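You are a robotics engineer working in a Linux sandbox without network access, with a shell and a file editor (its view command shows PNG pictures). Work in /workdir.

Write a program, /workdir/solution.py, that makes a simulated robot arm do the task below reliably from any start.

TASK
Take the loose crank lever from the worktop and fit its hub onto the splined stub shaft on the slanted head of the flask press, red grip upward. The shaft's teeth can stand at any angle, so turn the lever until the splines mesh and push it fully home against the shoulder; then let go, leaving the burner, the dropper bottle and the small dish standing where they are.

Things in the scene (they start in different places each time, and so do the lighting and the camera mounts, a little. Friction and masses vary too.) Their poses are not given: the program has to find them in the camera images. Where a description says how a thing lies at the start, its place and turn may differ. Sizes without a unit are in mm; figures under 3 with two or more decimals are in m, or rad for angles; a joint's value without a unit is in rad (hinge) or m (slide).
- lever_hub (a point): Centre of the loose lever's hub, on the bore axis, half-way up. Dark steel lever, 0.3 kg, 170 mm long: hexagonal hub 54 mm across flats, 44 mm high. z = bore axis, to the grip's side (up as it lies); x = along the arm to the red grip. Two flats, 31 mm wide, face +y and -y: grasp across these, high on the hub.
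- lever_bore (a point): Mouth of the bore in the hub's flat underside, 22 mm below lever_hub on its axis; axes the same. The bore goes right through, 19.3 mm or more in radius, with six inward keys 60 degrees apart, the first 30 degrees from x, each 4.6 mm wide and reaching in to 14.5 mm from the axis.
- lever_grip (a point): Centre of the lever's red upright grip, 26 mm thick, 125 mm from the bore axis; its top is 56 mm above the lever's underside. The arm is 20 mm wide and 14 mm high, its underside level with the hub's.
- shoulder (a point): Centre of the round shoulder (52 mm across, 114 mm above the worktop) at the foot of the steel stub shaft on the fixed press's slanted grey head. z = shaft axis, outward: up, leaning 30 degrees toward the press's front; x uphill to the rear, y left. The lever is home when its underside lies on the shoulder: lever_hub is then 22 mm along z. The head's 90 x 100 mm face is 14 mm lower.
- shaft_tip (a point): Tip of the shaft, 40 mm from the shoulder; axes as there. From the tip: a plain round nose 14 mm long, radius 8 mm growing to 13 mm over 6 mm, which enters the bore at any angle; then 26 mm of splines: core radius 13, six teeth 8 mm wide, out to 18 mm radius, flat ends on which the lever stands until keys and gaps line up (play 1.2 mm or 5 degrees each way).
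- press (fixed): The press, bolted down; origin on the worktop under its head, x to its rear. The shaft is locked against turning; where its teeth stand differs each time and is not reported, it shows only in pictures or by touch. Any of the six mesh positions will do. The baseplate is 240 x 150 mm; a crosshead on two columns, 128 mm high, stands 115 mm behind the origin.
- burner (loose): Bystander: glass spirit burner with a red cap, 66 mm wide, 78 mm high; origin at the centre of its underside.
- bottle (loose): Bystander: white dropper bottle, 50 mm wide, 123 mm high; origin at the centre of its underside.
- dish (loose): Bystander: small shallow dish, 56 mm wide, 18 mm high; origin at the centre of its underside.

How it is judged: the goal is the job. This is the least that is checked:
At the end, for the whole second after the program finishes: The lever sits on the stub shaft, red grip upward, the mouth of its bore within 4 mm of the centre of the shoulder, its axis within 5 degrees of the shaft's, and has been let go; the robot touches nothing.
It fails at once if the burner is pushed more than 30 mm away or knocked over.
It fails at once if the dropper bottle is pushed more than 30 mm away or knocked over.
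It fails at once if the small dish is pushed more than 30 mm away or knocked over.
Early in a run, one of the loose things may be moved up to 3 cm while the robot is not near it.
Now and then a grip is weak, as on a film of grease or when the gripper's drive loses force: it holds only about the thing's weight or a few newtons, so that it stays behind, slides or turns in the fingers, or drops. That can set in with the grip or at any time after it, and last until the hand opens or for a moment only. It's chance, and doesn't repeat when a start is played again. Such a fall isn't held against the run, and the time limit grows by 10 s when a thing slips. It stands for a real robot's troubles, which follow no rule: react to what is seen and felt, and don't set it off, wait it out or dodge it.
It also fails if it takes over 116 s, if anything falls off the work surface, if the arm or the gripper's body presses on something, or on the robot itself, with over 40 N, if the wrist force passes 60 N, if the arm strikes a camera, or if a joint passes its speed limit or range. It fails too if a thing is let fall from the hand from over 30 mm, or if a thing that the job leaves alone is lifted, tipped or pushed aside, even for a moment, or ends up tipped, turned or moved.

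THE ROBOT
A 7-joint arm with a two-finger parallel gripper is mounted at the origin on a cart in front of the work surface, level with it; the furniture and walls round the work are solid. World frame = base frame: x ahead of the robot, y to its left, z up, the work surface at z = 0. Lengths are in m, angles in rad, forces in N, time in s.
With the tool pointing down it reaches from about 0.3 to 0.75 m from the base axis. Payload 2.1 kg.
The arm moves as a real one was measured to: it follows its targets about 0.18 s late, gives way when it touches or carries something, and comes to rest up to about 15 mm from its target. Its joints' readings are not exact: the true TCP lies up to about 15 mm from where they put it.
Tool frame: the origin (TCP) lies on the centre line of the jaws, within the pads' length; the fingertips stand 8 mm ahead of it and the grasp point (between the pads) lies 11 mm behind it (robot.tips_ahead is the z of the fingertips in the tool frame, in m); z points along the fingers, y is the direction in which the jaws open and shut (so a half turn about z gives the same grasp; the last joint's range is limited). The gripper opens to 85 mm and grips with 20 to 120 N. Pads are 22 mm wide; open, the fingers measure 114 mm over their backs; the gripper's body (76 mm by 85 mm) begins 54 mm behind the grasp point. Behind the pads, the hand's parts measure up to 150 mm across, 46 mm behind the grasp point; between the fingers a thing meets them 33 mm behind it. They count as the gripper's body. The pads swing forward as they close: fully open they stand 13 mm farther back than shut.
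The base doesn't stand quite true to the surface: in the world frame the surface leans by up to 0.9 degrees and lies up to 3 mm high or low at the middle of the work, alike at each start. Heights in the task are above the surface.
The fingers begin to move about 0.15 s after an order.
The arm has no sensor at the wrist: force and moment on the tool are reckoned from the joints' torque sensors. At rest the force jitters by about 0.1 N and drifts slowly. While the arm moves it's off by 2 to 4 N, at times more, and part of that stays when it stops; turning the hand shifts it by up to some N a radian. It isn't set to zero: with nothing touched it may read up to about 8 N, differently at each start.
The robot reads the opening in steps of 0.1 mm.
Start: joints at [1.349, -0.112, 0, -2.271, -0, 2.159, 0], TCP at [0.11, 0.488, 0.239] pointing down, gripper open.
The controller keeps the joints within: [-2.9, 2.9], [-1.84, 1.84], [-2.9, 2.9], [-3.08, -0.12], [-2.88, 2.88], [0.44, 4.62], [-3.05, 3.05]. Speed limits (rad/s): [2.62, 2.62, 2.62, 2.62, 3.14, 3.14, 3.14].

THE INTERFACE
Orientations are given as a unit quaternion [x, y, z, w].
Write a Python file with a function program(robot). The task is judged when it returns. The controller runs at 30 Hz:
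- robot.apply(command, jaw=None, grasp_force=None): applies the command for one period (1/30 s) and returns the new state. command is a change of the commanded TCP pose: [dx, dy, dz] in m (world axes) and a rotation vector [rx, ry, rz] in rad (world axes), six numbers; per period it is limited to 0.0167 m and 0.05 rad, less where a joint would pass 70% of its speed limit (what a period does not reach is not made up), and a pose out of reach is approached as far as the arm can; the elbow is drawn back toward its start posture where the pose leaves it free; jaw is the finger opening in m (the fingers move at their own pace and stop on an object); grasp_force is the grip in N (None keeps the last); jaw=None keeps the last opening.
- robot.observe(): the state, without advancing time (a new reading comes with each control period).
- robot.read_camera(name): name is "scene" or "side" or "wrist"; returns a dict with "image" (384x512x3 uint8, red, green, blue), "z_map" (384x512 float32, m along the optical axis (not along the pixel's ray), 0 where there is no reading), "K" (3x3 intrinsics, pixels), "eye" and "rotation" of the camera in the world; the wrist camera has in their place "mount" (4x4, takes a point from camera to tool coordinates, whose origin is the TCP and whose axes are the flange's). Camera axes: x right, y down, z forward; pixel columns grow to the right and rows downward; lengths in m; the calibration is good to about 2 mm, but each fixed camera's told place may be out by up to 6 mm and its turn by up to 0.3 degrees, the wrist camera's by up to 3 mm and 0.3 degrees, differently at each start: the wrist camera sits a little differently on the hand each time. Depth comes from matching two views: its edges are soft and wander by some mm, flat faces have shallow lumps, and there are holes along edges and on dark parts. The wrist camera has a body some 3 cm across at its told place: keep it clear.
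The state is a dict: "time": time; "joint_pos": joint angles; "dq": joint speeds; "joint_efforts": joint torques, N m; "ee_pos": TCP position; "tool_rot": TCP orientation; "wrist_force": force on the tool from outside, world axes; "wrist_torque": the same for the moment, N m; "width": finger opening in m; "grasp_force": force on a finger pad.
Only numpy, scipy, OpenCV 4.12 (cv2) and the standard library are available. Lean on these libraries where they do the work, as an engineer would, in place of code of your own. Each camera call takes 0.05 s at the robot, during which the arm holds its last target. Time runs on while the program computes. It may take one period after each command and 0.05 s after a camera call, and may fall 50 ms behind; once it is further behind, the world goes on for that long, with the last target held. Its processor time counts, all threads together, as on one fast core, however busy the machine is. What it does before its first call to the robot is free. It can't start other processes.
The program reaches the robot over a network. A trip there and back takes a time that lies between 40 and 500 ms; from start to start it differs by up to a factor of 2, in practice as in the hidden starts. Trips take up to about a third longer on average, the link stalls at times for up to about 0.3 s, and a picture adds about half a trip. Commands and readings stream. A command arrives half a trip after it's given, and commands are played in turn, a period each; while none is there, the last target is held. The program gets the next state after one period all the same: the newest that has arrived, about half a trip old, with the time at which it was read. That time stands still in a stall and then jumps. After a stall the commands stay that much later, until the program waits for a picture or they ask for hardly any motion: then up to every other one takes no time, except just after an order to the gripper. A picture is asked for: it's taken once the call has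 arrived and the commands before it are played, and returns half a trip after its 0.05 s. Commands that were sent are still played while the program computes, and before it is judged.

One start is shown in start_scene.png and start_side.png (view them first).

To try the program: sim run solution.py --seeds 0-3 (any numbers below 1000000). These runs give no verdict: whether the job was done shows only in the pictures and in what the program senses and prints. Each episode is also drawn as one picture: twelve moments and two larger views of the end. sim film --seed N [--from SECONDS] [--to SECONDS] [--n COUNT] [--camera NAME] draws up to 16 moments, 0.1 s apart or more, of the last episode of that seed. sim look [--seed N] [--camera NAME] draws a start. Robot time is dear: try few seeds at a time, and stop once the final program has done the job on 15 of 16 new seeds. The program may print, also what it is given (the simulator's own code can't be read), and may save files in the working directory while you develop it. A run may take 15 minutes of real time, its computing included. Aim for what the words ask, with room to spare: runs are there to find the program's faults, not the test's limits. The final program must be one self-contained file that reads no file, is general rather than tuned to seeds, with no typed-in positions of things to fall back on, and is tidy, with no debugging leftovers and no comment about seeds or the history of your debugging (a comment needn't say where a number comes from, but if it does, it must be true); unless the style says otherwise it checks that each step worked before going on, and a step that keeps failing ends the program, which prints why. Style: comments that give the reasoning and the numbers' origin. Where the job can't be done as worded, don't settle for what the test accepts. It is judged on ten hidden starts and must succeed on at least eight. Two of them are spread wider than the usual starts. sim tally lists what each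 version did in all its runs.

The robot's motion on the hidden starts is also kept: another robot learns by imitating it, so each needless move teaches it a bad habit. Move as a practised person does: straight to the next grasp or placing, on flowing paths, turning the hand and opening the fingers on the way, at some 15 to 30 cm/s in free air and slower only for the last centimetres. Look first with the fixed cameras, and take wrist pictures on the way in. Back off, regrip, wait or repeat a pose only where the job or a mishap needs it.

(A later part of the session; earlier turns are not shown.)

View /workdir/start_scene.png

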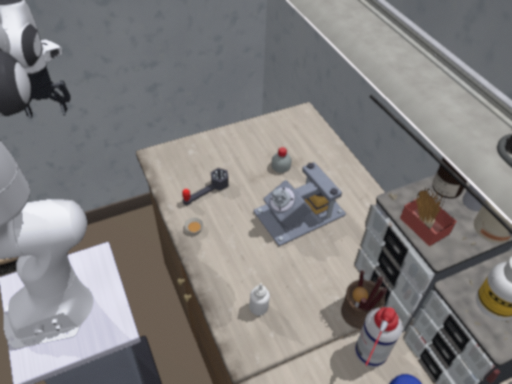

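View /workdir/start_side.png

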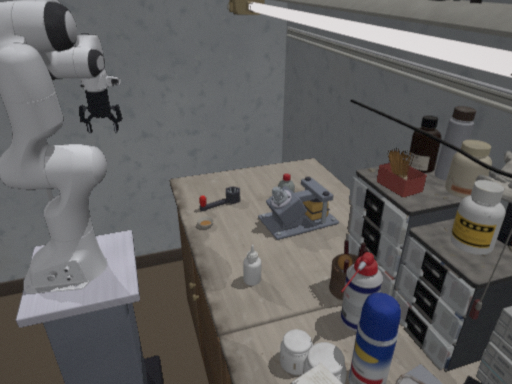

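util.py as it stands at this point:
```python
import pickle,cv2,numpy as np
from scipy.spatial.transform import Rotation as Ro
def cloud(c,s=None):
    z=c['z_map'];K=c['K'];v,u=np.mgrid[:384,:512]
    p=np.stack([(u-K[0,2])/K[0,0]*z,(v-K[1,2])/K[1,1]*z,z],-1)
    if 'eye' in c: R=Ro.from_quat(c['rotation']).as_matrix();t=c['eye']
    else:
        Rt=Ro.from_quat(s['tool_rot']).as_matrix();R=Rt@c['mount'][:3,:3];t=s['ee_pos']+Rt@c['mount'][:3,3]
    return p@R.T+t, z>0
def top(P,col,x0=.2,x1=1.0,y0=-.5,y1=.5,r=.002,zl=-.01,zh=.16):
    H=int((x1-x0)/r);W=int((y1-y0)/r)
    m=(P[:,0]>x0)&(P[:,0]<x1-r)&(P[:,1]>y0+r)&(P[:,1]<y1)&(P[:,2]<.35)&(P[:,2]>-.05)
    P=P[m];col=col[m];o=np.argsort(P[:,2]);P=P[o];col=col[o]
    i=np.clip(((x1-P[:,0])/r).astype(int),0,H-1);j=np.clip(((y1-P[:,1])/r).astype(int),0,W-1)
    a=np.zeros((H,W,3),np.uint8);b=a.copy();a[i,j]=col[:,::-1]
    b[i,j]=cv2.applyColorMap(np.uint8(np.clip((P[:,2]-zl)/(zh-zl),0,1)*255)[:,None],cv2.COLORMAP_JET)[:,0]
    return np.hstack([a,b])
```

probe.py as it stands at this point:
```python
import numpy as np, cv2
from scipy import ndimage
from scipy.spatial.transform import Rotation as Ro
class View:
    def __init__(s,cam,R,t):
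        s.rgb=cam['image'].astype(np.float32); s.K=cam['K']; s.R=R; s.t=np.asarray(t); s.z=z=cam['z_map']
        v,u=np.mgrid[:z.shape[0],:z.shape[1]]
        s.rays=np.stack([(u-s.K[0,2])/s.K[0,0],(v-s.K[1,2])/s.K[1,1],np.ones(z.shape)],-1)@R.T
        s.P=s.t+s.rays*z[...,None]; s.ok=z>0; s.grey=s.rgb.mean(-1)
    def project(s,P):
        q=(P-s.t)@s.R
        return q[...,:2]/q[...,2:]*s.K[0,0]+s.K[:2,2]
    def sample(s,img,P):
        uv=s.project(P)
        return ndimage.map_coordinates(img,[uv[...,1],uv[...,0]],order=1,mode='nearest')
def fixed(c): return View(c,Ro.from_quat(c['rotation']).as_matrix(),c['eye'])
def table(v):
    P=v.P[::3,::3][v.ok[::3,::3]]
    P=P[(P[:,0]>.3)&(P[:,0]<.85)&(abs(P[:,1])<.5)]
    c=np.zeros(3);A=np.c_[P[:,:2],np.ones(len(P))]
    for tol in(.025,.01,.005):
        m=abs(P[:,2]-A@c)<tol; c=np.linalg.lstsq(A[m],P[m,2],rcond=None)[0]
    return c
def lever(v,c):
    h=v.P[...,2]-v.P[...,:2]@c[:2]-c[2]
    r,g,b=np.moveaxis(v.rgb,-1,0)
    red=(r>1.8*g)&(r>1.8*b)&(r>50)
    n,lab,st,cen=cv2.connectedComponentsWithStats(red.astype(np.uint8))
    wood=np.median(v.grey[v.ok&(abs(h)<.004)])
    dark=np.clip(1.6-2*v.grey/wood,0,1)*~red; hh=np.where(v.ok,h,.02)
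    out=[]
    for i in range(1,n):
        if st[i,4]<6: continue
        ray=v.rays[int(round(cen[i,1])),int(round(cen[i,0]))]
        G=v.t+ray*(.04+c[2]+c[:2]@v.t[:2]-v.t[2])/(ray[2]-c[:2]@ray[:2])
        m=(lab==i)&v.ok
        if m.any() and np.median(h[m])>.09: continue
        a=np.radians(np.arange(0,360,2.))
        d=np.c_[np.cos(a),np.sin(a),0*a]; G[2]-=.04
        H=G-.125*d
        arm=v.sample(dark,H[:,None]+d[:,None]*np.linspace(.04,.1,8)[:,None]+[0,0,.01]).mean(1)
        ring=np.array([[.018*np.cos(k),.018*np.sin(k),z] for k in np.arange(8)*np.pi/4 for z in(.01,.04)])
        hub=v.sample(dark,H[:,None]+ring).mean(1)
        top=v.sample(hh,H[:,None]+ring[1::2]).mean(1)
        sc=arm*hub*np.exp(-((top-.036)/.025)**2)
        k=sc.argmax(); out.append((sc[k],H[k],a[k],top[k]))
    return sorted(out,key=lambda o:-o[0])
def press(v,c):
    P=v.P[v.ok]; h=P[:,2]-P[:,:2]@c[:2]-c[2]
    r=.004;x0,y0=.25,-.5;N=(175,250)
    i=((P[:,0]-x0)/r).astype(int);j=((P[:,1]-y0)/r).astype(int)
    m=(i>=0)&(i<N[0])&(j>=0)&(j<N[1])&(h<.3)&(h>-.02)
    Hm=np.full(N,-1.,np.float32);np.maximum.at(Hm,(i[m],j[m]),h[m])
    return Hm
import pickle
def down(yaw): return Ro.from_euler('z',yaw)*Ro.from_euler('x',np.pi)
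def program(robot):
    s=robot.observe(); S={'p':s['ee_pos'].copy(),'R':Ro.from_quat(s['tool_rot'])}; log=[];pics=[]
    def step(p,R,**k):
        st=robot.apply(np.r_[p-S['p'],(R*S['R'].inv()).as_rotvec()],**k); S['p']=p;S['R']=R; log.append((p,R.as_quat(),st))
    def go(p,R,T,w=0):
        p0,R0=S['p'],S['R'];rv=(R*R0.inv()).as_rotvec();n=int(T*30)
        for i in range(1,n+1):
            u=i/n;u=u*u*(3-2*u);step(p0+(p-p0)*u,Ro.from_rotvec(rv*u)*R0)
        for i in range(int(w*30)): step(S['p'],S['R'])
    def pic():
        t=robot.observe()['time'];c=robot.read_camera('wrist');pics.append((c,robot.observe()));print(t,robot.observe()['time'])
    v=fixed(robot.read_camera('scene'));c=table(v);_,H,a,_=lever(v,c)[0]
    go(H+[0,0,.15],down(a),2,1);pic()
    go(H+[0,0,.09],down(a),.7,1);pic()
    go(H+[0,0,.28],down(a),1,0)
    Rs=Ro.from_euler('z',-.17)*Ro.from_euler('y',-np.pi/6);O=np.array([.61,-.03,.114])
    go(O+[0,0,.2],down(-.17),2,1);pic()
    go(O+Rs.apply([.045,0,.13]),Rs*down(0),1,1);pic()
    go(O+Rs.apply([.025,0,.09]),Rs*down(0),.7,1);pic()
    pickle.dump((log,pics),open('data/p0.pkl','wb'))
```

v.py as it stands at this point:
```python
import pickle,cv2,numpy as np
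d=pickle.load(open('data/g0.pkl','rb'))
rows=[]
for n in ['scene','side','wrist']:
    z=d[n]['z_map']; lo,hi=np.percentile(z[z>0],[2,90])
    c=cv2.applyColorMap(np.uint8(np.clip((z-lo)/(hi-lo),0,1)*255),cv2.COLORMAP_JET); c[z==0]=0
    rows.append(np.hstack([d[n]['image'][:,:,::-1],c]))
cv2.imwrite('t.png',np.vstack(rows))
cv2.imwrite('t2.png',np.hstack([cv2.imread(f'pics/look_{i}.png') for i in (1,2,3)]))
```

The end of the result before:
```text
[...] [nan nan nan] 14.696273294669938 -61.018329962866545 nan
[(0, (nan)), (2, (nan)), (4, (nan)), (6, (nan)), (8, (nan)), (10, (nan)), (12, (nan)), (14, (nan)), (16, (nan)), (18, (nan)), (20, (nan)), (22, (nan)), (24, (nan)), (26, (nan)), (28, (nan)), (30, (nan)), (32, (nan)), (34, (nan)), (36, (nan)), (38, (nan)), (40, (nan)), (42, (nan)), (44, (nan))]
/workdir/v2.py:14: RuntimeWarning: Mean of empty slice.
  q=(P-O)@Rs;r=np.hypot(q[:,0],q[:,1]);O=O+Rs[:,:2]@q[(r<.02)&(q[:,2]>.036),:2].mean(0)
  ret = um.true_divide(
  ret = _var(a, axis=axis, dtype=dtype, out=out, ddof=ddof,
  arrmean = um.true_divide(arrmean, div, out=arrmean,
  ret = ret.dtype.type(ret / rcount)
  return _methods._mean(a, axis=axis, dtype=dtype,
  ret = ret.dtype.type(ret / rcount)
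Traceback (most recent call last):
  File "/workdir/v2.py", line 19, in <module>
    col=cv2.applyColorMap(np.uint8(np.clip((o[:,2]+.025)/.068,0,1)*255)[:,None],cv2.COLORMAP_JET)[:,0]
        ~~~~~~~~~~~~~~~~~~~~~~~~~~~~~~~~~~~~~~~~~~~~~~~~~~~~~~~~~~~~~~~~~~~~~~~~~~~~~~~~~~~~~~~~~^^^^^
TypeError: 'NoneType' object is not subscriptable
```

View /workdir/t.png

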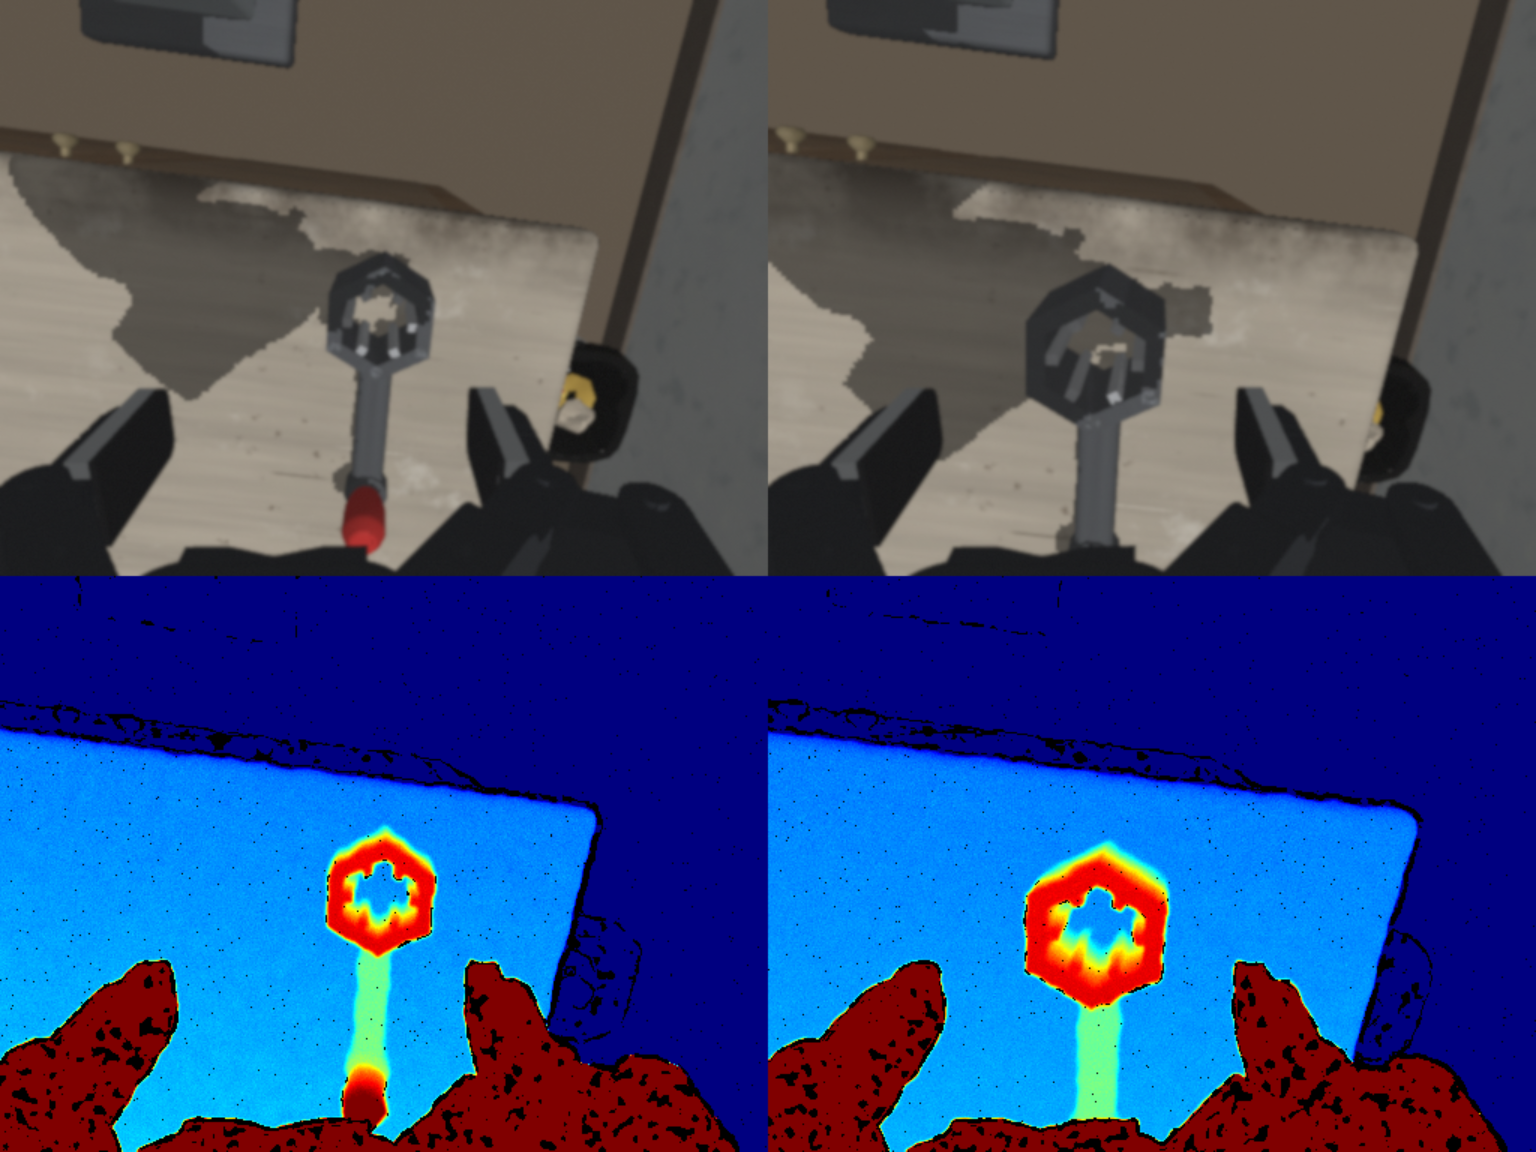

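```bash
cd /workdir; sed -i 's/P=P\[m\]$/P=P[m\&(P[...,2]<.175)]/' v2.py; python3 v2.py | sed 's/np.float64//g'
```

View /workdir/t.png

```text
[611.3 -37.1 120.7] 30.672480312873102 -14.649151824079606 0.7474575475472415
[(0, (40.8)), (2, (40.4)), (4, (40.2)), (6, (40.1)), (8, (38.1)), (10, (32.1)), (12, (25.4)), (14, (18.2)), (16, (7.7)), (18, (1.2)), (20, (0.6)), (22, (-0.1)), (24, (-4.3)), (26, (-6.5)), (28, (-7.2)), (30, (-7.5)), (32, (-7.8)), (34, (-9.8)), (36, (-12.9)), (38, (-13.5)), (40, (-13.9)), (42, (-14.2)), (44, (-14.5))]
[(50, 115), (58, 108), (66, 108), (74, 108), (82, 108), (90, 108), (98, 108), (106, 108), (114, 113), (122, 121), (130, 121)]
[607.  -28.4 121.7] 30.71042412235361 -14.452545572044913 0.7207563445750672
[(0, (40.6)), (2, (40.3)), (4, (40.4)), (6, (40.0)), (8, (38.4)), (10, (36.0)), (12, (28.3)), (14, (24.5)), (16, (16.5)), (18, (1.5)), (20, (0.5)), (22, (0.1)), (24, (-1.8)), (26, (-6.7)), (28, (-7.5)), (30, (-7.7)), (32, (-7.8)), (34, (-9.1)), (36, (-12.9)), (38, (-13.8)), (40, (-14.0)), (42, (-14.1)), (44, (-14.3))]
[(50, 119), (58, 112), (66, 109), (74, 109), (82, 109), (90, 109), (98, 109), (106, 109), (114, 110), (122, 120), (130, 122)]
[606.2 -25.7 121.4] 30.76070410873506 -13.960798959353964 0.658625671285656
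[(0, (40.3)), (2, (40.2)), (4, (40.3)), (6, (40.1)), (8, (38.7)), (10, (35.4)), (12, (26.2)), (14, (24.9)), (16, (13.8)), (18, (0.7)), (20, (0.5)), (22, (0.1)), (24, (-2.3)), (26, (-7.1)), (28, (-7.6)), (30, (-7.7)), (32, (-7.8)), (34, (-9.2)), (36, (-13.1)), (38, (-13.7)), (40, (-14.0)), (42, (-14.1)), (44, (-14.2))]
[(50, 119), (58, 114), (66, 109), (74, 109), (82, 109), (90, 109), (98, 109), (106, 110), (114, 110), (122, 120), (130, 123)]
```

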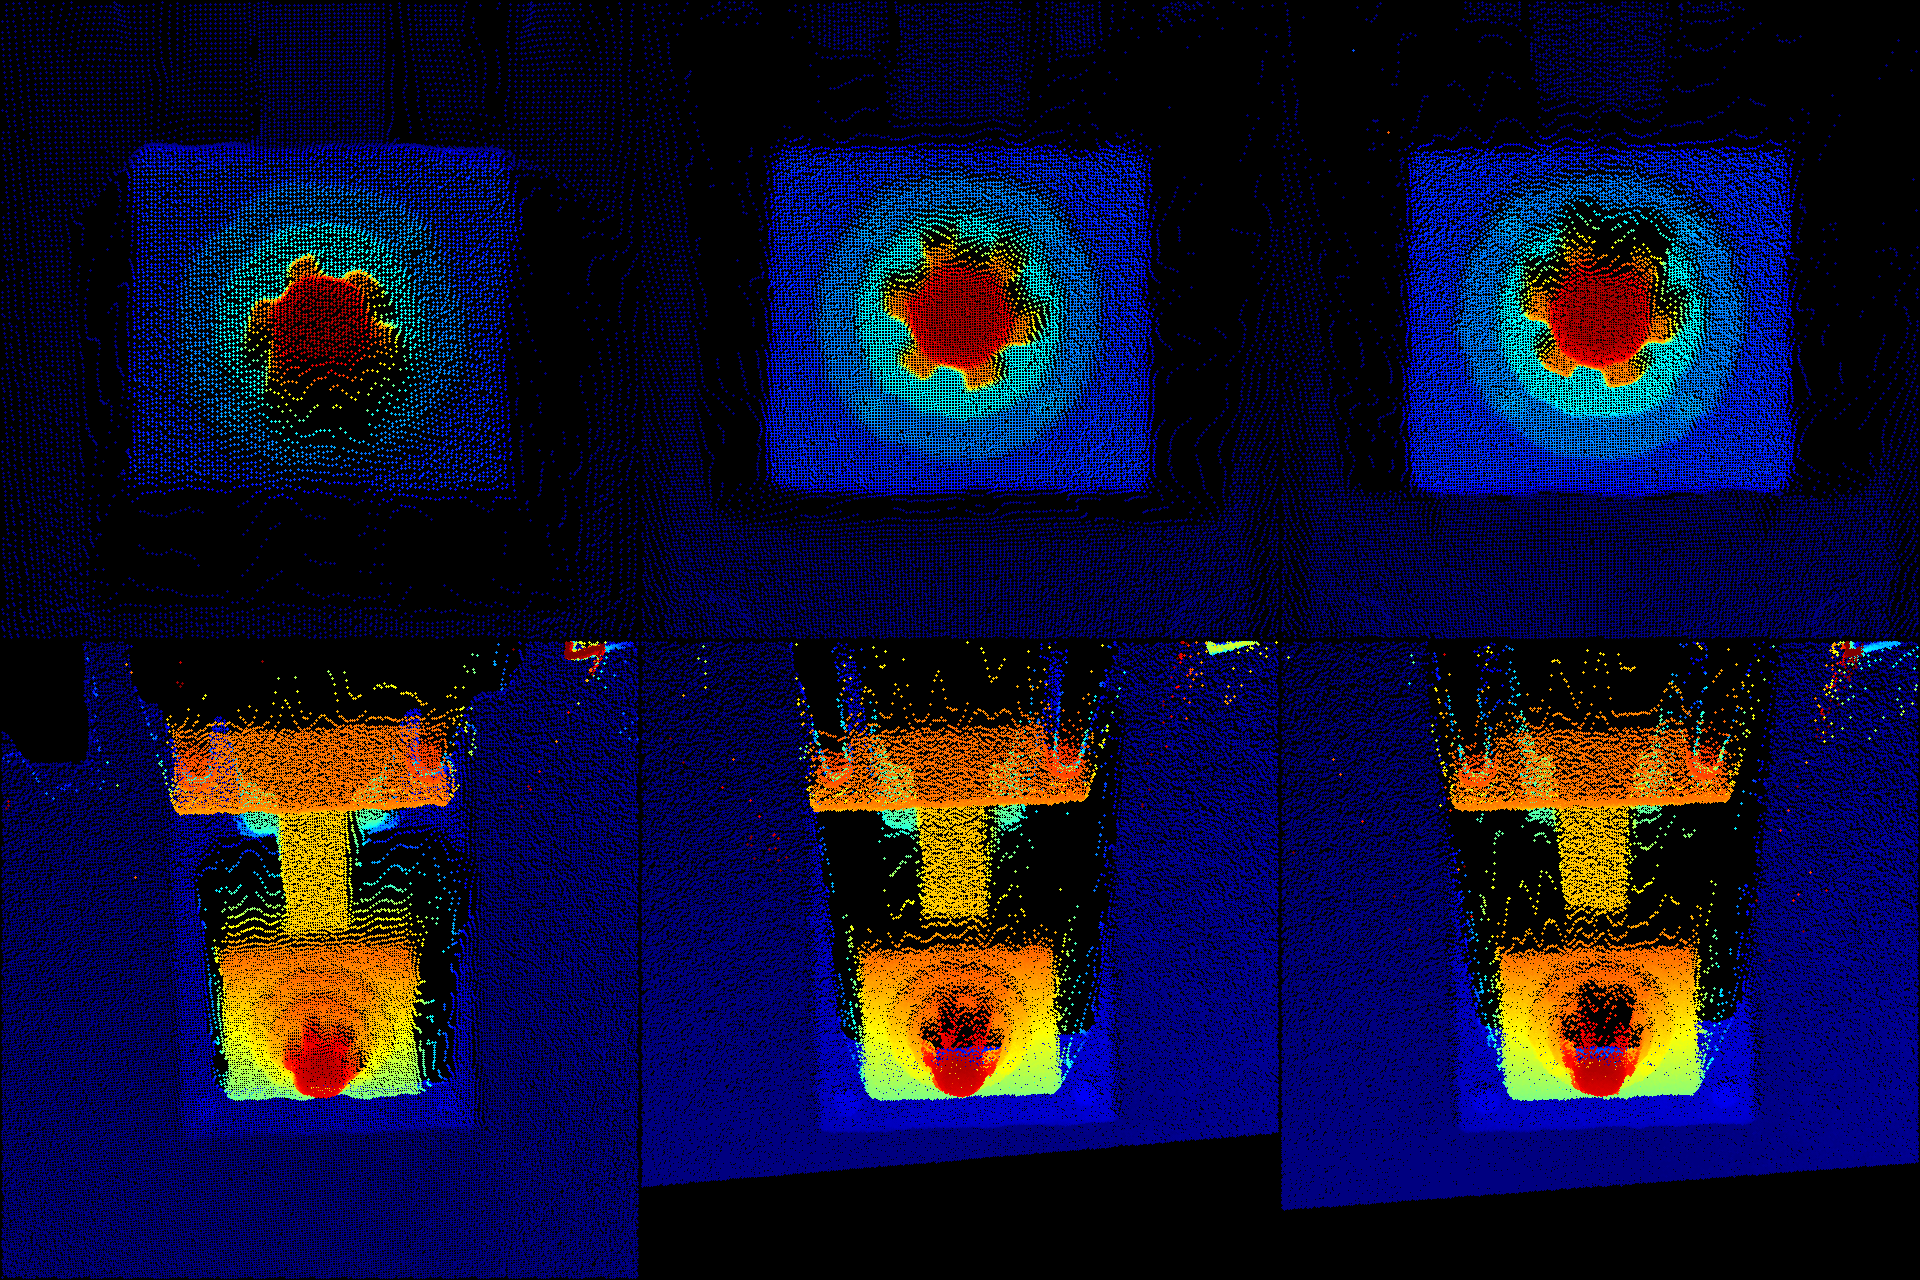

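```bash
cd /workdir; python3 - <<'E'
s=open('probe.py').read()
i=s.index("    v=fixed(robot.read")
s=s[:i]+'''    Rs=Ro.from_euler('z',-.2)*Ro.from_euler('y',-np.pi/6);O=np.array([.607,-.03,.12])
    A=O+Rs.apply([.045,0,.13]);R=Rs*down(0)
    go(A+[0,.1,.03],R,3);go(A,R,1,.6);pic()
    for d in ([0,-.06,0],[0,.06,0],[0,0,.06],[-.06,0,0]):
        go(A+d,R,.6,.6);pic();go(A,R,.6,.6);pic()
    go(O+Rs.apply([0,0,.1]),R,.8,.6);pic()
    go(O+Rs.apply([0,0,.06]),R,.8,.6);pic()
    go(A,Rs*down(-.7),1,.6);pic()
    go(A,Rs*down(.7),1.5,.6);pic()
    pickle.dump((log,pics),open('data/p1.pkl','wb'))
'''
open('probe2.py','w').write(s)
E
sim run probe2.py --seeds 0 | head -3
cat > v3.py <<'E'
from util import *
import sys
np.set_printoptions(precision=2,suppress=True,linewidth=200)
for fn,k0 in(('data/p0.pkl',2),('data/p1.pkl',0)):
  log,pics=pickle.load(open(fn,'rb'))
  for c,s in pics[k0:]:
    P,m=cloud(c,s);P=P[m&(P[...,2]<.175)]
    T=P[(abs(P[:,2])<.025)&(P[:,0]>.35)&(P[:,0]<.9)];A=np.c_[T[:,:2]-[.6,0],np.ones(len(T))];pl=np.array([0,0,np.median(T[:,2])])
    for tol in(.008,.004,.002): mm=abs(T[:,2]-A@pl)<tol;pl=np.linalg.lstsq(A[mm],T[mm,2],rcond=None)[0]
    Rs=(Ro.from_euler('z',-.2)*Ro.from_euler('y',-np.pi/6)).as_matrix();O=np.array([.61,-.03,.114])
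    q=(P-O)@Rs; n=(np.hypot(q[:,0],q[:,1])<.022)&(q[:,2]<.055); t=q[n]; t=t[t[:,2]>np.percentile(t[:,2],99)-.003].mean(0); O=O+Rs@(t-[0,0,.04])
    for it in range(4):
        q=(P-O)@Rs;r=np.hypot(q[:,0],q[:,1])
        f=(r>.042)&(abs(q[:,0])<.04)&(abs(q[:,1])<.045)&(abs(q[:,2]+.014)<.008/(1+it))
        k=np.linalg.lstsq(np.c_[q[f,:2],np.ones(f.sum())],q[f,2],rcond=None)[0]
        O=O+Rs[:,2]*(k[2]+.014);Rs=Rs@Ro.from_rotvec([k[1],-k[0],0]).as_matrix()
        q=(P-O)@Rs;r=np.hypot(q[:,0],q[:,1]);O=O+Rs[:,:2]@q[(r<.02)&(q[:,2]>.036)&(q[:,2]<.045),:2].mean(0)
    print(s['ee_pos']*1000,O*1000,np.degrees(Rs[:2,2]),np.degrees(pl[:2]),round(pl[2]*1000,1),np.degrees(s['joint_pos']))
E
python3 v3.py
```

```text
seed 0: ran (31.93 s, 0.15 s of it while the program computed)
  peaks (forces smoothed over 0.04 s; joint_speed as a share of its limit): {'wrist_N': 1.05, 'joint_speed': 0.42}
  printed:
[607.11 -29.53 312.16] [611.28 -37.06 120.74] [-28.28   7.39] [ 0.44 -1.35] 4.3 [  10.05    8.65  -13.54 -100.96    1.68  109.86    6.72]
[590.79 -25.79 245.46] [607.   -28.43 121.69] [-28.33   7.3 ] [ 0.39 -1.37] 6.6 [   2.32   -5.16   -5.01 -139.85  -13.49  163.     18.37]
[587.23 -26.2  203.89] [606.21 -25.68 121.36] [-28.44   7.07] [ 0.36 -1.19] 6.6 [  -1.31   -0.96   -2.35 -142.18  -17.4   169.65   22.05]
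[582.31 -25.1  257.27] [607.47 -28.01 121.95] [-28.29   7.34] [ 0.34 -1.3 ] 6.8 [   7.94   -7.8   -10.47 -140.56  -20.47  160.87   27.38]
[580.44 -83.99 256.68] [605.64 -30.   120.42] [-28.23   7.32] [ 0.29 -1.5 ] 5.0 [   2.47   -7.32  -11.   -140.64  -10.9   162.35   13.11]
[585.   -23.72 256.34] [607.58 -28.17 122.08] [-28.32   7.32] [ 0.38 -1.37] 6.9 [  -0.38   -7.32   -2.02 -140.81  -14.32  162.36   21.1 ]
[580.9   37.97 252.68] [609.44 -25.67 123.38] [-28.38   7.15] [ 0.44 -1.18] 8.4 [  -0.65   -7.31    4.64 -140.81  -20.1   161.34   32.46]
[582.55 -25.87 253.88] [607.3  -27.79 121.8 ] [-28.27   7.24] [ 0.35 -1.31] 6.7 [  -2.27   -7.31   -0.21 -140.81  -17.04  161.65   24.83]
[582.03 -26.77 311.95] [608.27 -30.4  122.15] [-28.2   7.4] [ 0.35 -1.45] 6.8 [  -2.2   -12.77    0.4  -137.92  -12.55  154.44   20.61]
[582.24 -23.67 253.52] [607.42 -28.09 121.91] [-28.29   7.32] [ 0.37 -1.35] 6.8 [  -3.73   -7.34    1.48 -140.9   -13.06  161.72   20.61]
[526.8  -24.11 252.25] [607.02 -26.22 122.33] [-28.49   7.27] [ 0.35 -1.35] 7.5 [  -4.25  -16.66    1.76 -150.79  -13.07  162.22   20.61]
[574.69 -23.67 252.51] [607.55 -27.87 122.16] [-28.33   7.23] [ 0.36 -1.34] 6.9 [  -5.38   -8.57    3.06 -142.64  -13.06  162.61   20.61]
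[559.15 -20.51 207.23] [605.98 -24.58 121.4 ] [-28.33   7.  ] [ 0.32 -1.14] 6.9 [  -8.22   -5.72    4.94 -147.    -20.56  169.42   27.25]
[570.   -25.34 171.06] [604.57 -22.89 120.5 ] [-28.39   6.85] [ 0.25 -0.98] 6.3 [  -9.77    1.08    4.   -144.9   -32.62  174.01   37.15]
[581.3  -28.98 249.34] [608.08 -27.45 122.47] [-28.14   7.22] [ 0.25 -1.22] 7.3 [  -7.29   -7.24    4.29 -142.11  -14.79  164.14   60.62]
[580.84 -22.14 248.69] [606.3  -28.07 121.39] [-28.5    7.11] [ 0.49 -1.32] 6.1 [  -0.14   -7.24   -2.35 -142.11  -15.8   163.9   -15.53]
```

```bash
cd /workdir; cat > percept.py <<'E'
"""Fit a crank lever onto the splined stub shaft of the flask press."""
from collections import deque

import cv2
import numpy as np
from scipy import ndimage
from scipy.optimize import least_squares
from scipy.spatial.transform import Rotation

X, Y, Z = np.eye(3)
DEG = np.pi / 180

# Sizes from the task description.
HUB_HALF = 0.022            # half the hub's height
HUB_FLATS = 0.054
GRIP_RADIUS = 0.125         # bore axis to the red grip
SHOULDER_HEIGHT = 0.114
SHAFT_LENGTH = 0.040
TEETH_LENGTH = 0.026
LEAN = 30 * DEG
PITCH = 60 * DEG            # from one tooth, or key, to the next


class Failure(Exception):
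    """A step that did not work and cannot be put right."""


# ---------------------------------------------------------------- poses (4x4)

def pose(p=(0, 0, 0), turn=(0, 0, 0)):
    T = np.eye(4)
    T[:3, :3] = Rotation.from_rotvec(turn).as_matrix()
    T[:3, 3] = p
    return T


def pose_of(p, quaternion):
    return pose(p, Rotation.from_quat(quaternion).as_rotvec())


inv = np.linalg.inv


def into(T, points):
    """World points in the frame T."""
    return (points - T[:3, 3]) @ T[:3, :3]


def out_of(T, points):
    """Points of the frame T in the world."""
    return points @ T[:3, :3].T + T[:3, 3]


def difference(A, B):
    """Shift and rotation vector, in world axes, that take B to A."""
    turn = Rotation.from_matrix(A[:3, :3] @ B[:3, :3].T).as_rotvec()
    return np.r_[A[:3, 3] - B[:3, 3], turn]


def displaced(T, d):
    """The inverse of difference()."""
    out = pose(T[:3, 3] + d[:3], d[3:])
    out[:3, :3] = out[:3, :3] @ T[:3, :3]
    return out


def wrap(angle, period=2 * np.pi):
    return (angle + period / 2) % period - period / 2


def heading(T):
    return np.arctan2(T[1, 0], T[0, 0])


def tilt(A, B):
    """Angle between the z axes of two frames."""
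    return np.arccos(np.clip(A[:3, 2] @ B[:3, 2], -1, 1))


# ------------------------------------------- shapes, as signed distances in m

def box(q, low, high):
    d = np.maximum(np.subtract(low, q), q - high)
    return np.linalg.norm(np.maximum(d, 0), axis=1) + np.minimum(d.max(1), 0)


def prism(outline, z, low, high):
    """A plane outline, given by its signed distance, drawn out along z."""
    d = np.maximum(low - z, z - high)
    return np.hypot(np.maximum(outline, 0), np.maximum(d, 0)) + np.minimum(np.maximum(outline, d), 0)


def lever_shape(q):
    """The lever in the frame of lever_hub. The bore is hexagonal, with a key on each wall."""
    x, y, z = q.T
    r, a = np.hypot(x, y), wrap(np.arctan2(y, x) - PITCH / 2, PITCH)
    u, v = r * np.cos(a), np.abs(r * np.sin(a))
    bore = np.minimum(0.0193 - u, np.maximum(0.0145 - u, v - 0.0023))
    hub = prism(np.maximum(u - HUB_FLATS / 2, bore), z, -HUB_HALF, HUB_HALF)
    arm = box(q, (0.025, -0.010, -HUB_HALF), (0.139, 0.010, -0.008))
    grip = prism(np.hypot(x - GRIP_RADIUS, y) - 0.013, z, -HUB_HALF, 0.034)
    return np.minimum.reduce([hub, arm, grip])


def head_shape(q):
    """The press's head and the shaft without its teeth, in the shoulder's frame.

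    The flange between face and shoulder was measured in wrist pictures.
    """
    r, z = np.hypot(q[:, 0], q[:, 1]), q[:, 2]
    core = np.maximum(r - 0.013, (r - 0.008 - (SHAFT_LENGTH - z) * 5 / 6) * 0.77)
    return np.minimum.reduce([box(q, (-0.045, -0.050, -0.060), (0.045, 0.050, -0.014)),
                              prism(r - 0.0355, z, -0.03, -0.0078),
                              prism(r - 0.026, z, -0.03, 0),
                              prism(core, z, -0.03, SHAFT_LENGTH)])


# The shoulder, seen from the level frame on the worktop right under it.
FOOT_TO_SHOULDER = pose(SHOULDER_HEIGHT * Z, -LEAN * Y)


def press_shape(q):
    """The upper part of the press in the shoulder's frame; beam and crosshead as measured in pictures."""
    level = out_of(FOOT_TO_SHOULDER, q)
    return np.minimum.reduce([head_shape(q),
                              box(level, (0.050, -0.017, 0.090), (0.120, 0.017, 0.109)),
                              box(level, (0.114, -0.070, 0.102), (0.154, 0.070, 0.122))])


def thinned(points, count):
    return points[np.linspace(0, len(points) - 1, min(count, len(points))).astype(int)]


def fit_shape(shape, T, points, scales, free=range(6)):
    """Move the frame T until the shape lies on the points.

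    One pass for each scale of the robust loss, coarse to fine, which sheds the points that
    soft depth edges leave in mid-air. free picks from T's own shifts (0-2) and turns (3-5).
    """
    free = list(free)
    unit = np.array([1, 1, 1, 30, 30, 30])[free]    # a turn acts at some 3 cm

    def motion(x):
        d = np.zeros(6)
        d[free] = x * unit
        return pose(d[:3], d[3:])

    for scale in scales:
        q = into(T, points)
        q = thinned(q[np.abs(shape(q)) < 4 * scale + 0.002], 2000 if scale < 0.002 else 600)
        if len(q) < 50:
            break
        x = least_squares(lambda x: shape(into(motion(x), q)), np.zeros(len(free)), loss='cauchy',
                          f_scale=scale, x_scale=0.01, ftol=1e-3, max_nfev=12).x
        T = T @ motion(x)
    return T


# -------------------------------------------------------------------- seeing

class View:
    """One picture with the camera's pose, and its depth as world points."""

    def __init__(self, shot, camera):
        self.rgb, self.depth, self.K, self.camera = shot['image'], shot['z_map'], shot['K'], camera
        v, u = np.indices(self.depth.shape)
        rays = np.stack([u, v, np.ones_like(u)], -1) @ (camera[:3, :3] @ inv(self.K)).T
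        self.grid = camera[:3, 3] + rays * self.depth[..., None]
        self.valid = self.depth > 0
        self.points = self.grid[self.valid]

    def sample(self, image, points):
        """The image's values where the world points appear."""
        q = into(self.camera, points) @ self.K.T
        return ndimage.map_coordinates(image, [q[..., 1] / q[..., 2], q[..., 0] / q[..., 2]], order=1)

    def near(self, p, radius):
        d = self.points - p
        return self.points[np.einsum('ij,ij->i', d, d) < radius ** 2]

    def agreement(self, T, marks):
        """Share of the marks (surface points of the frame T) at which the depth is as expected."""
        world = out_of(T, marks)
        seen = self.sample(self.depth, world)
        usable = self.sample(self.valid.astype(np.float32), world) > 0.99
        if usable.sum() < len(marks) / 4:
            return 0.0
        return np.mean(np.abs(seen - into(self.camera, world)[:, 2])[usable] < 0.004)


def circle(radius, z, count=24):
    a = np.arange(count) * 2 * np.pi / count
    return np.c_[radius * np.cos(a), radius * np.sin(a), np.full(count, z)]


def find_worktop(points):
    """A frame with z = 0 on the worktop and x, y nearly the world's."""
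    P = thinned(points[np.abs(points[:, 2]) < 0.04], 4000)
    if len(P) < 200:
        raise Failure('the worktop is not in view')
    A, c = np.c_[P[:, :2], np.ones(len(P))], np.median(P[:, 2]) * Z
    for band in (0.015, 0.008, 0.004, 0.003):
        on = np.abs(P[:, 2] - A @ c) < band
        c = np.linalg.lstsq(A[on], P[on, 2], rcond=None)[0]
    return pose(c[2] * Z, (c[1], -c[0], 0))


def spot_lever(view, top):
    """Rough pose of the standing lever in a fixed camera's picture, and a score from 0 to 1.

    Of all red patches the grip is the one with a dark arm and a dark, 44 mm high hub beside it.
    """
    local = into(top, view.grid)
    height = np.where(view.valid, local[..., 2], HUB_HALF)
    r, g, b = np.moveaxis(view.rgb.astype(np.float32), -1, 0)
    red, grey = (r > 1.8 * g) & (r > 1.8 * b) & (r > 40), (r + g + b) / 3
    dark = np.clip(1.6 - 2 * grey / np.median(grey[np.abs(height) < 0.004]), 0, 1) * ~red
    eye = into(top, view.camera[:3, 3])
    ways = circle(1, 0, 180)
    count, labels, stats, centres = cv2.connectedComponentsWithStats(red.astype(np.uint8))
    best = (None, 0.0)
    for i in range(1, count):
        if stats[i, cv2.CC_STAT_AREA] < 6 or not -0.02 < np.median(height[labels == i]) < 0.08:
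            continue
        # Depth is poor on so small a thing: cut its ray at the grip's mid-height instead.
        ray = top[:3, :3].T @ view.camera[:3, :3] @ inv(view.K) @ np.r_[centres[i], 1]
        feet = (eye + ray * (0.038 - eye[2]) / ray[2]) * (1, 1, 0) - GRIP_RADIUS * ways
        arm = out_of(top, feet[:, None] + ways[:, None] * np.linspace(0.04, 0.1, 8)[:, None] + 0.01 * Z)
        low, high = (out_of(top, feet[:, None] + circle(0.018, z, 8)) for z in (0.01, 0.04))
        score = (view.sample(dark, arm).mean(1)
                 * (view.sample(dark, low) + view.sample(dark, high)).mean(1) / 2
                 * np.exp(-((view.sample(height, high).mean(1) - 0.036) / 0.02) ** 2))
        k = score.argmax()
        if score[k] > best[1]:
            best = (top @ pose(feet[k] + HUB_HALF * Z, Z * k * 2 * DEG), score[k])
    return best


def footprint(q, corner, cell, cells):
    """Which cells of a square top-view grid hold a point."""
    span = [(c, c + cell * cells) for c in corner]
    return np.histogram2d(q[:, 0], q[:, 1], cells, span)[0] > 0


def spot_press(view, top):
    """Rough pose of the shoulder in a fixed camera's picture, and a score from 0 to 1.

    Seen from above, head, beam and crosshead make an I at 85 to 160 mm with free space round it.
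    """
    q = into(top, view.points)
    cell, cells, corner, half = 0.005, 240, np.array([0.0, -0.6]), 40
    level, taller = (ndimage.binary_closing(footprint(q[(q[:, 2] > a) & (q[:, 2] < b)], corner, cell, cells))
                     for a, b in ((0.085, 0.16), (0.17, 0.35)))
    gx, gy = (np.indices((2 * half + 1,) * 2) - half) * cell
    best = (-1.0, None)
    for yaw in np.arange(-90, 91, 6) * DEG:
        x, y = gx * np.cos(yaw) + gy * np.sin(yaw), np.abs(gy * np.cos(yaw) - gx * np.sin(yaw))
        solid = ((x > -0.025) & (x < 0.154) & (y < np.select([x < 0.046, x < 0.114], [0.05, 0.017], 0.07)))
        around = (x > -0.06) & (x < 0.18) & (y < 0.1)
        template = np.where(solid, 1, -0.5 * around).astype(np.float32) / solid.sum()
        score = cv2.filter2D((level & ~taller).astype(np.float32), -1, template, borderType=cv2.BORDER_CONSTANT)
        if score.max() > best[0]:
            at = corner + cell * (np.array(np.unravel_index(score.argmax(), score.shape)) + 0.5)
            best = (score.max(), top @ pose(np.r_[at, 0], yaw * Z))
    upper = view.points[(q[:, 2] > 0.08) & (q[:, 2] < 0.17)]
    foot = fit_shape(lambda p: press_shape(into(FOOT_TO_SHOULDER, p)), best[1], upper, (0.005, 0.003), (0, 1, 5))
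    return foot @ FOOT_TO_SHOULDER, best[0]


HUB_MARKS = circle(0.0235, HUB_HALF)        # along the middle of the hub's top rim


def measure_lever(view, rough):
    """Exact pose of the lever standing on the worktop, from the wrist camera; None if it isn't there."""
    points = view.near(rough[:3, 3], 0.22)
    top = find_worktop(points)
    q = into(top, points)
    # The hub's rim is a ring 44 mm up, sought within 7 cm: the lever may have been moved by 3.
    cell, cells = 0.002, 100
    corner = into(top, rough[:3, 3])[:2] - cell * cells / 2
    rim = footprint(q[np.abs(q[:, 2] - 2 * HUB_HALF) < 0.005], corner, cell, cells)
    r = np.hypot(*(np.indices((41, 41)) - 20)) * cell
    ring = np.select([r < 0.013, r < 0.018, r < 0.028, r < 0.032, r < 0.040], [-1, 0, 1, 0, -1], 0)
    score = cv2.filter2D(rim.astype(np.float32), -1, ring.astype(np.float32), borderType=cv2.BORDER_CONSTANT)
    centre = corner + cell * (np.array(np.unravel_index(score.argmax(), score.shape)) + 0.5)
    # The arm's top is a strip 14 mm up that leads straight away from the hub.
    strip = q[np.abs(q[:, 2] - 0.014) < 0.003, :2] - centre
    strip = thinned(strip[np.abs(np.hypot(*strip.T) - 0.07) < 0.035], 1500)
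    if len(strip) < 30:
        return None
    ways = circle(1, 0, 120)[:, :2]
    along, across = strip @ ways.T, np.abs(strip @ (ways[:, ::-1] * (-1, 1)).T)
    votes = ((along > 0) * np.select([across < 0.010, across < 0.022], [1, -1], 0)).sum(0)
    T = top @ pose(np.r_[centre, HUB_HALF], Z * votes.argmax() * 3 * DEG)
    T = fit_shape(lever_shape, T, points[q[:, 2] > 0.006], (0.002, 0.001), (0, 1, 2, 5))
    return T if view.agreement(T, HUB_MARKS) > 0.6 else None


def measure_hub(view, expected):
    """Exact pose of the lever near the expected one, from its hub, and how well that agrees (0 to 1)."""
    points = view.near(expected[:3, 3], 0.075)
    q = into(expected, points)
    # Leave out the pads, which lie beyond the flats.
    points = points[(np.abs(q[:, 1]) < 0.024) & (q[:, 2] < 0.04) & (q[:, 2] > -0.032)]
    T = fit_shape(lever_shape, expected, points, (0.004, 0.002), (0, 1, 2, 4))
    T = fit_shape(lever_shape, T, points, (0.001,), (0, 1, 2, 4))
    return T, view.agreement(T, HUB_MARKS)


HEAD_MARKS = np.r_[circle(0.031, -0.0078), circle(0.041, -0.014)]


def measure_head(view, expected, rough):
    """Exact pose of the shoulder from the wrist camera, and how well that agrees (0 to 1)."""
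    T = expected
    if rough:
        points = view.near(T[:3, 3], 0.19)
        q = into(T @ inv(FOOT_TO_SHOULDER), points)
        T = fit_shape(press_shape, T, points[(q[:, 2] > 0.06) & (q[:, 2] < 0.175)], (0.01, 0.005, 0.002))
    points = view.near(T[:3, 3], 0.08)
    q = into(T, points)
    # Close to the shaft lie its teeth, or the hub: neither is in the shape.
    points = points[(q[:, 2] > -0.024) & (q[:, 2] < 0.006) & (np.hypot(q[:, 0], q[:, 1]) > 0.021)]
    T = fit_shape(head_shape, T, points, (0.002, 0.001))
    return T, view.agreement(T, HEAD_MARKS)


def measure_teeth(view, shoulder):
    """Angle of a tooth about the shaft, from the sixth harmonic of the points on the teeth's ends."""
    q = into(shoulder, view.near(shoulder[:3, 3], 0.04))
    r = np.hypot(q[:, 0], q[:, 1])
    q = q[(r > 0.0145) & (r < 0.020) & (np.abs(q[:, 2] - TEETH_LENGTH + 0.002) < 0.005)]
    harmonic = np.exp(6j * np.arctan2(q[:, 1], q[:, 0])).sum() / max(len(q), 1)
    return np.angle(harmonic) / 6, abs(harmonic)
E
cat > t1.py <<'E'
from percept import *
import pickle,time
np.set_printoptions(precision=2,suppress=True,linewidth=200)
d=pickle.load(open('data/g0.pkl','rb'))
for n in ('side','scene'):
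    t=time.process_time();v=View(d[n],pose_of(d[n]['eye'],d[n]['rotation']));top=find_worktop(v.near(.55*X,.45));t0=time.process_time()
    L,s=spot_lever(v,top);t1=time.process_time();S,s2=spot_press(v,top);print(L[:3,3]*1e3,heading(L)/DEG,s,S[:3,3]*1e3,heading(S)/DEG,s2,t0-t,t1-t0,time.process_time()-t1)
def wv(c,s): return View(c,pose_of(s['ee_pos'],s['tool_rot'])@c['mount'])
pics=pickle.load(open('data/p0.pkl','rb'))[1]+pickle.load(open('data/p1.pkl','rb'))[1]
for c,s in pics[:2]:
    t=time.process_time();v=wv(c,s);T=measure_lever(v,L@pose((.03,.02,0)));print(T[:3,3]*1e3,heading(T)/DEG,v.agreement(T,HUB_MARKS),time.process_time()-t)
    T2,a=measure_hub(v,T@pose((.003,.002,.003),(0,.1,0)));print(difference(T2,T)*1e3,a)
for c,s in pics[2:]:
    t=time.process_time();v=wv(c,s);T,a=measure_head(v,S@pose((-.015,.015,.005)),True);te=measure_teeth(v,T);t=time.process_time()-t
    v.points=v.points[into(T,v.points)[:,0]<-.015];T2,_=measure_head(v,T@pose((.004,-.004,.002)),False)
    print(T[:3,3]*1e3,T[:2,2]/DEG,'%.1f a%.2f teeth %.1f %.2f t%.2f'%(heading(T)/DEG,a,te[0]/DEG,te[1],t),into(T,T2[:3,3])*1e3,round(tilt(T,T2)/DEG,2))
E
OMP_NUM_THREADS=1 OPENBLAS_NUM_THREADS=1 python3 t1.py
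```

```text
[376.84 354.7   25.41] 12.002159000725776 0.8209296182240827 [599.22 -22.8  112.42] -13.017921417502583 0.75916666 0.47796927499999997 0.15247210900000008 0.5746491200000001
[378.78 363.66  31.01] 10.003453605780598 0.5214653414179303 [599.88 -26.52 116.67] -14.546960898643137 0.77833337 0.0887913290000002 0.01656051199999986 0.541021336
[389.   378.02  30.56] 4.619345908572082 1.0 0.22023534099999997
[-0.66 -0.04  0.12 -0.46  5.7  -0.01] 1.0
[390.39 362.03  30.58] 4.78999106141098 1.0 0.09235990099999958
[-0.24 -0.03  0.08 -0.67  8.    0.  ] 1.0
[609.11 -37.4  119.72] [-28.14   7.34] -12.2 a0.92 teeth 19.3 0.56 t0.15 [-1.54  0.52  0.63] 1.8
[608.26 -28.33 122.36] [-28.3    7.39] -10.9 a1.00 teeth 18.1 0.67 t0.18 [-0.13 -0.27  1.1 ] 2.01
[607.76 -26.38 122.35] [-28.4   7. ] -10.8 a1.00 teeth 18.3 0.59 t0.19 [-0.41 -0.05  0.67] 1.33
[608.22 -28.66 122.39] [-28.23   7.29] -8.3 a1.00 teeth 15.3 0.64 t0.23 [-0.03  0.82  1.13] 2.1
[606.26 -29.33 120.65] [-28.22   7.3 ] -16.0 a1.00 teeth 22.0 0.60 t0.21 [-0.37 -0.42  0.81] 1.68
[608.26 -28.41 122.54] [-28.33   7.29] -15.9 a1.00 teeth 22.1 0.67 t0.24 [-0.16 -0.33  1.1 ] 2.12
[610.11 -27.41 123.95] [-28.43   7.09] -10.8 a0.98 teeth 18.0 0.55 t0.19 [-0.21 -0.48  1.  ] 1.84
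[607.91 -28.05 122.13] [-28.39   7.27] -6.4 a0.98 teeth 14.0 0.65 t0.22 [0.21 0.44 1.07] 1.8
[608.64 -30.62 122.44] [-28.2    7.42] -8.7 a1.00 teeth 16.1 0.70 t0.21 [ 0.03 -0.68  1.16] 2.18
[608.53 -28.62 122.62] [-28.24   7.29] -9.2 a1.00 teeth 16.2 0.63 t0.18 [-0.18 -0.25  0.99] 1.97
[608.41 -27.01 123.26] [-28.47   7.21] -11.7 a0.98 teeth 18.6 0.53 t0.16 [-0.35  0.15  0.79] 1.57
[607.95 -28.11 122.34] [-28.38   7.23] -8.8 a1.00 teeth 15.4 0.59 t0.27 [ 0.55 -0.28  0.89] 1.53
[607.91 -24.89 122.52] [-28.25   7.07] -11.5 a0.96 teeth 19.7 0.54 t0.26 [-0.46  0.76  0.82] 1.63
[606.42 -23.4  121.59] [-28.39   6.82] -11.2 a0.89 teeth 18.9 0.53 t0.28 [-0.44 -0.08  0.89] 1.64
[607.95 -28.84 122.58] [-28.17   7.18] -6.1 a1.00 teeth 12.6 0.55 t0.20 [ 0.45 -0.14  1.01] 1.87
[607.21 -27.43 121.77] [-28.48   7.08] -9.1 a1.00 teeth 16.7 0.60 t0.26 [ 0.19 -0.45  0.79] 1.44
```

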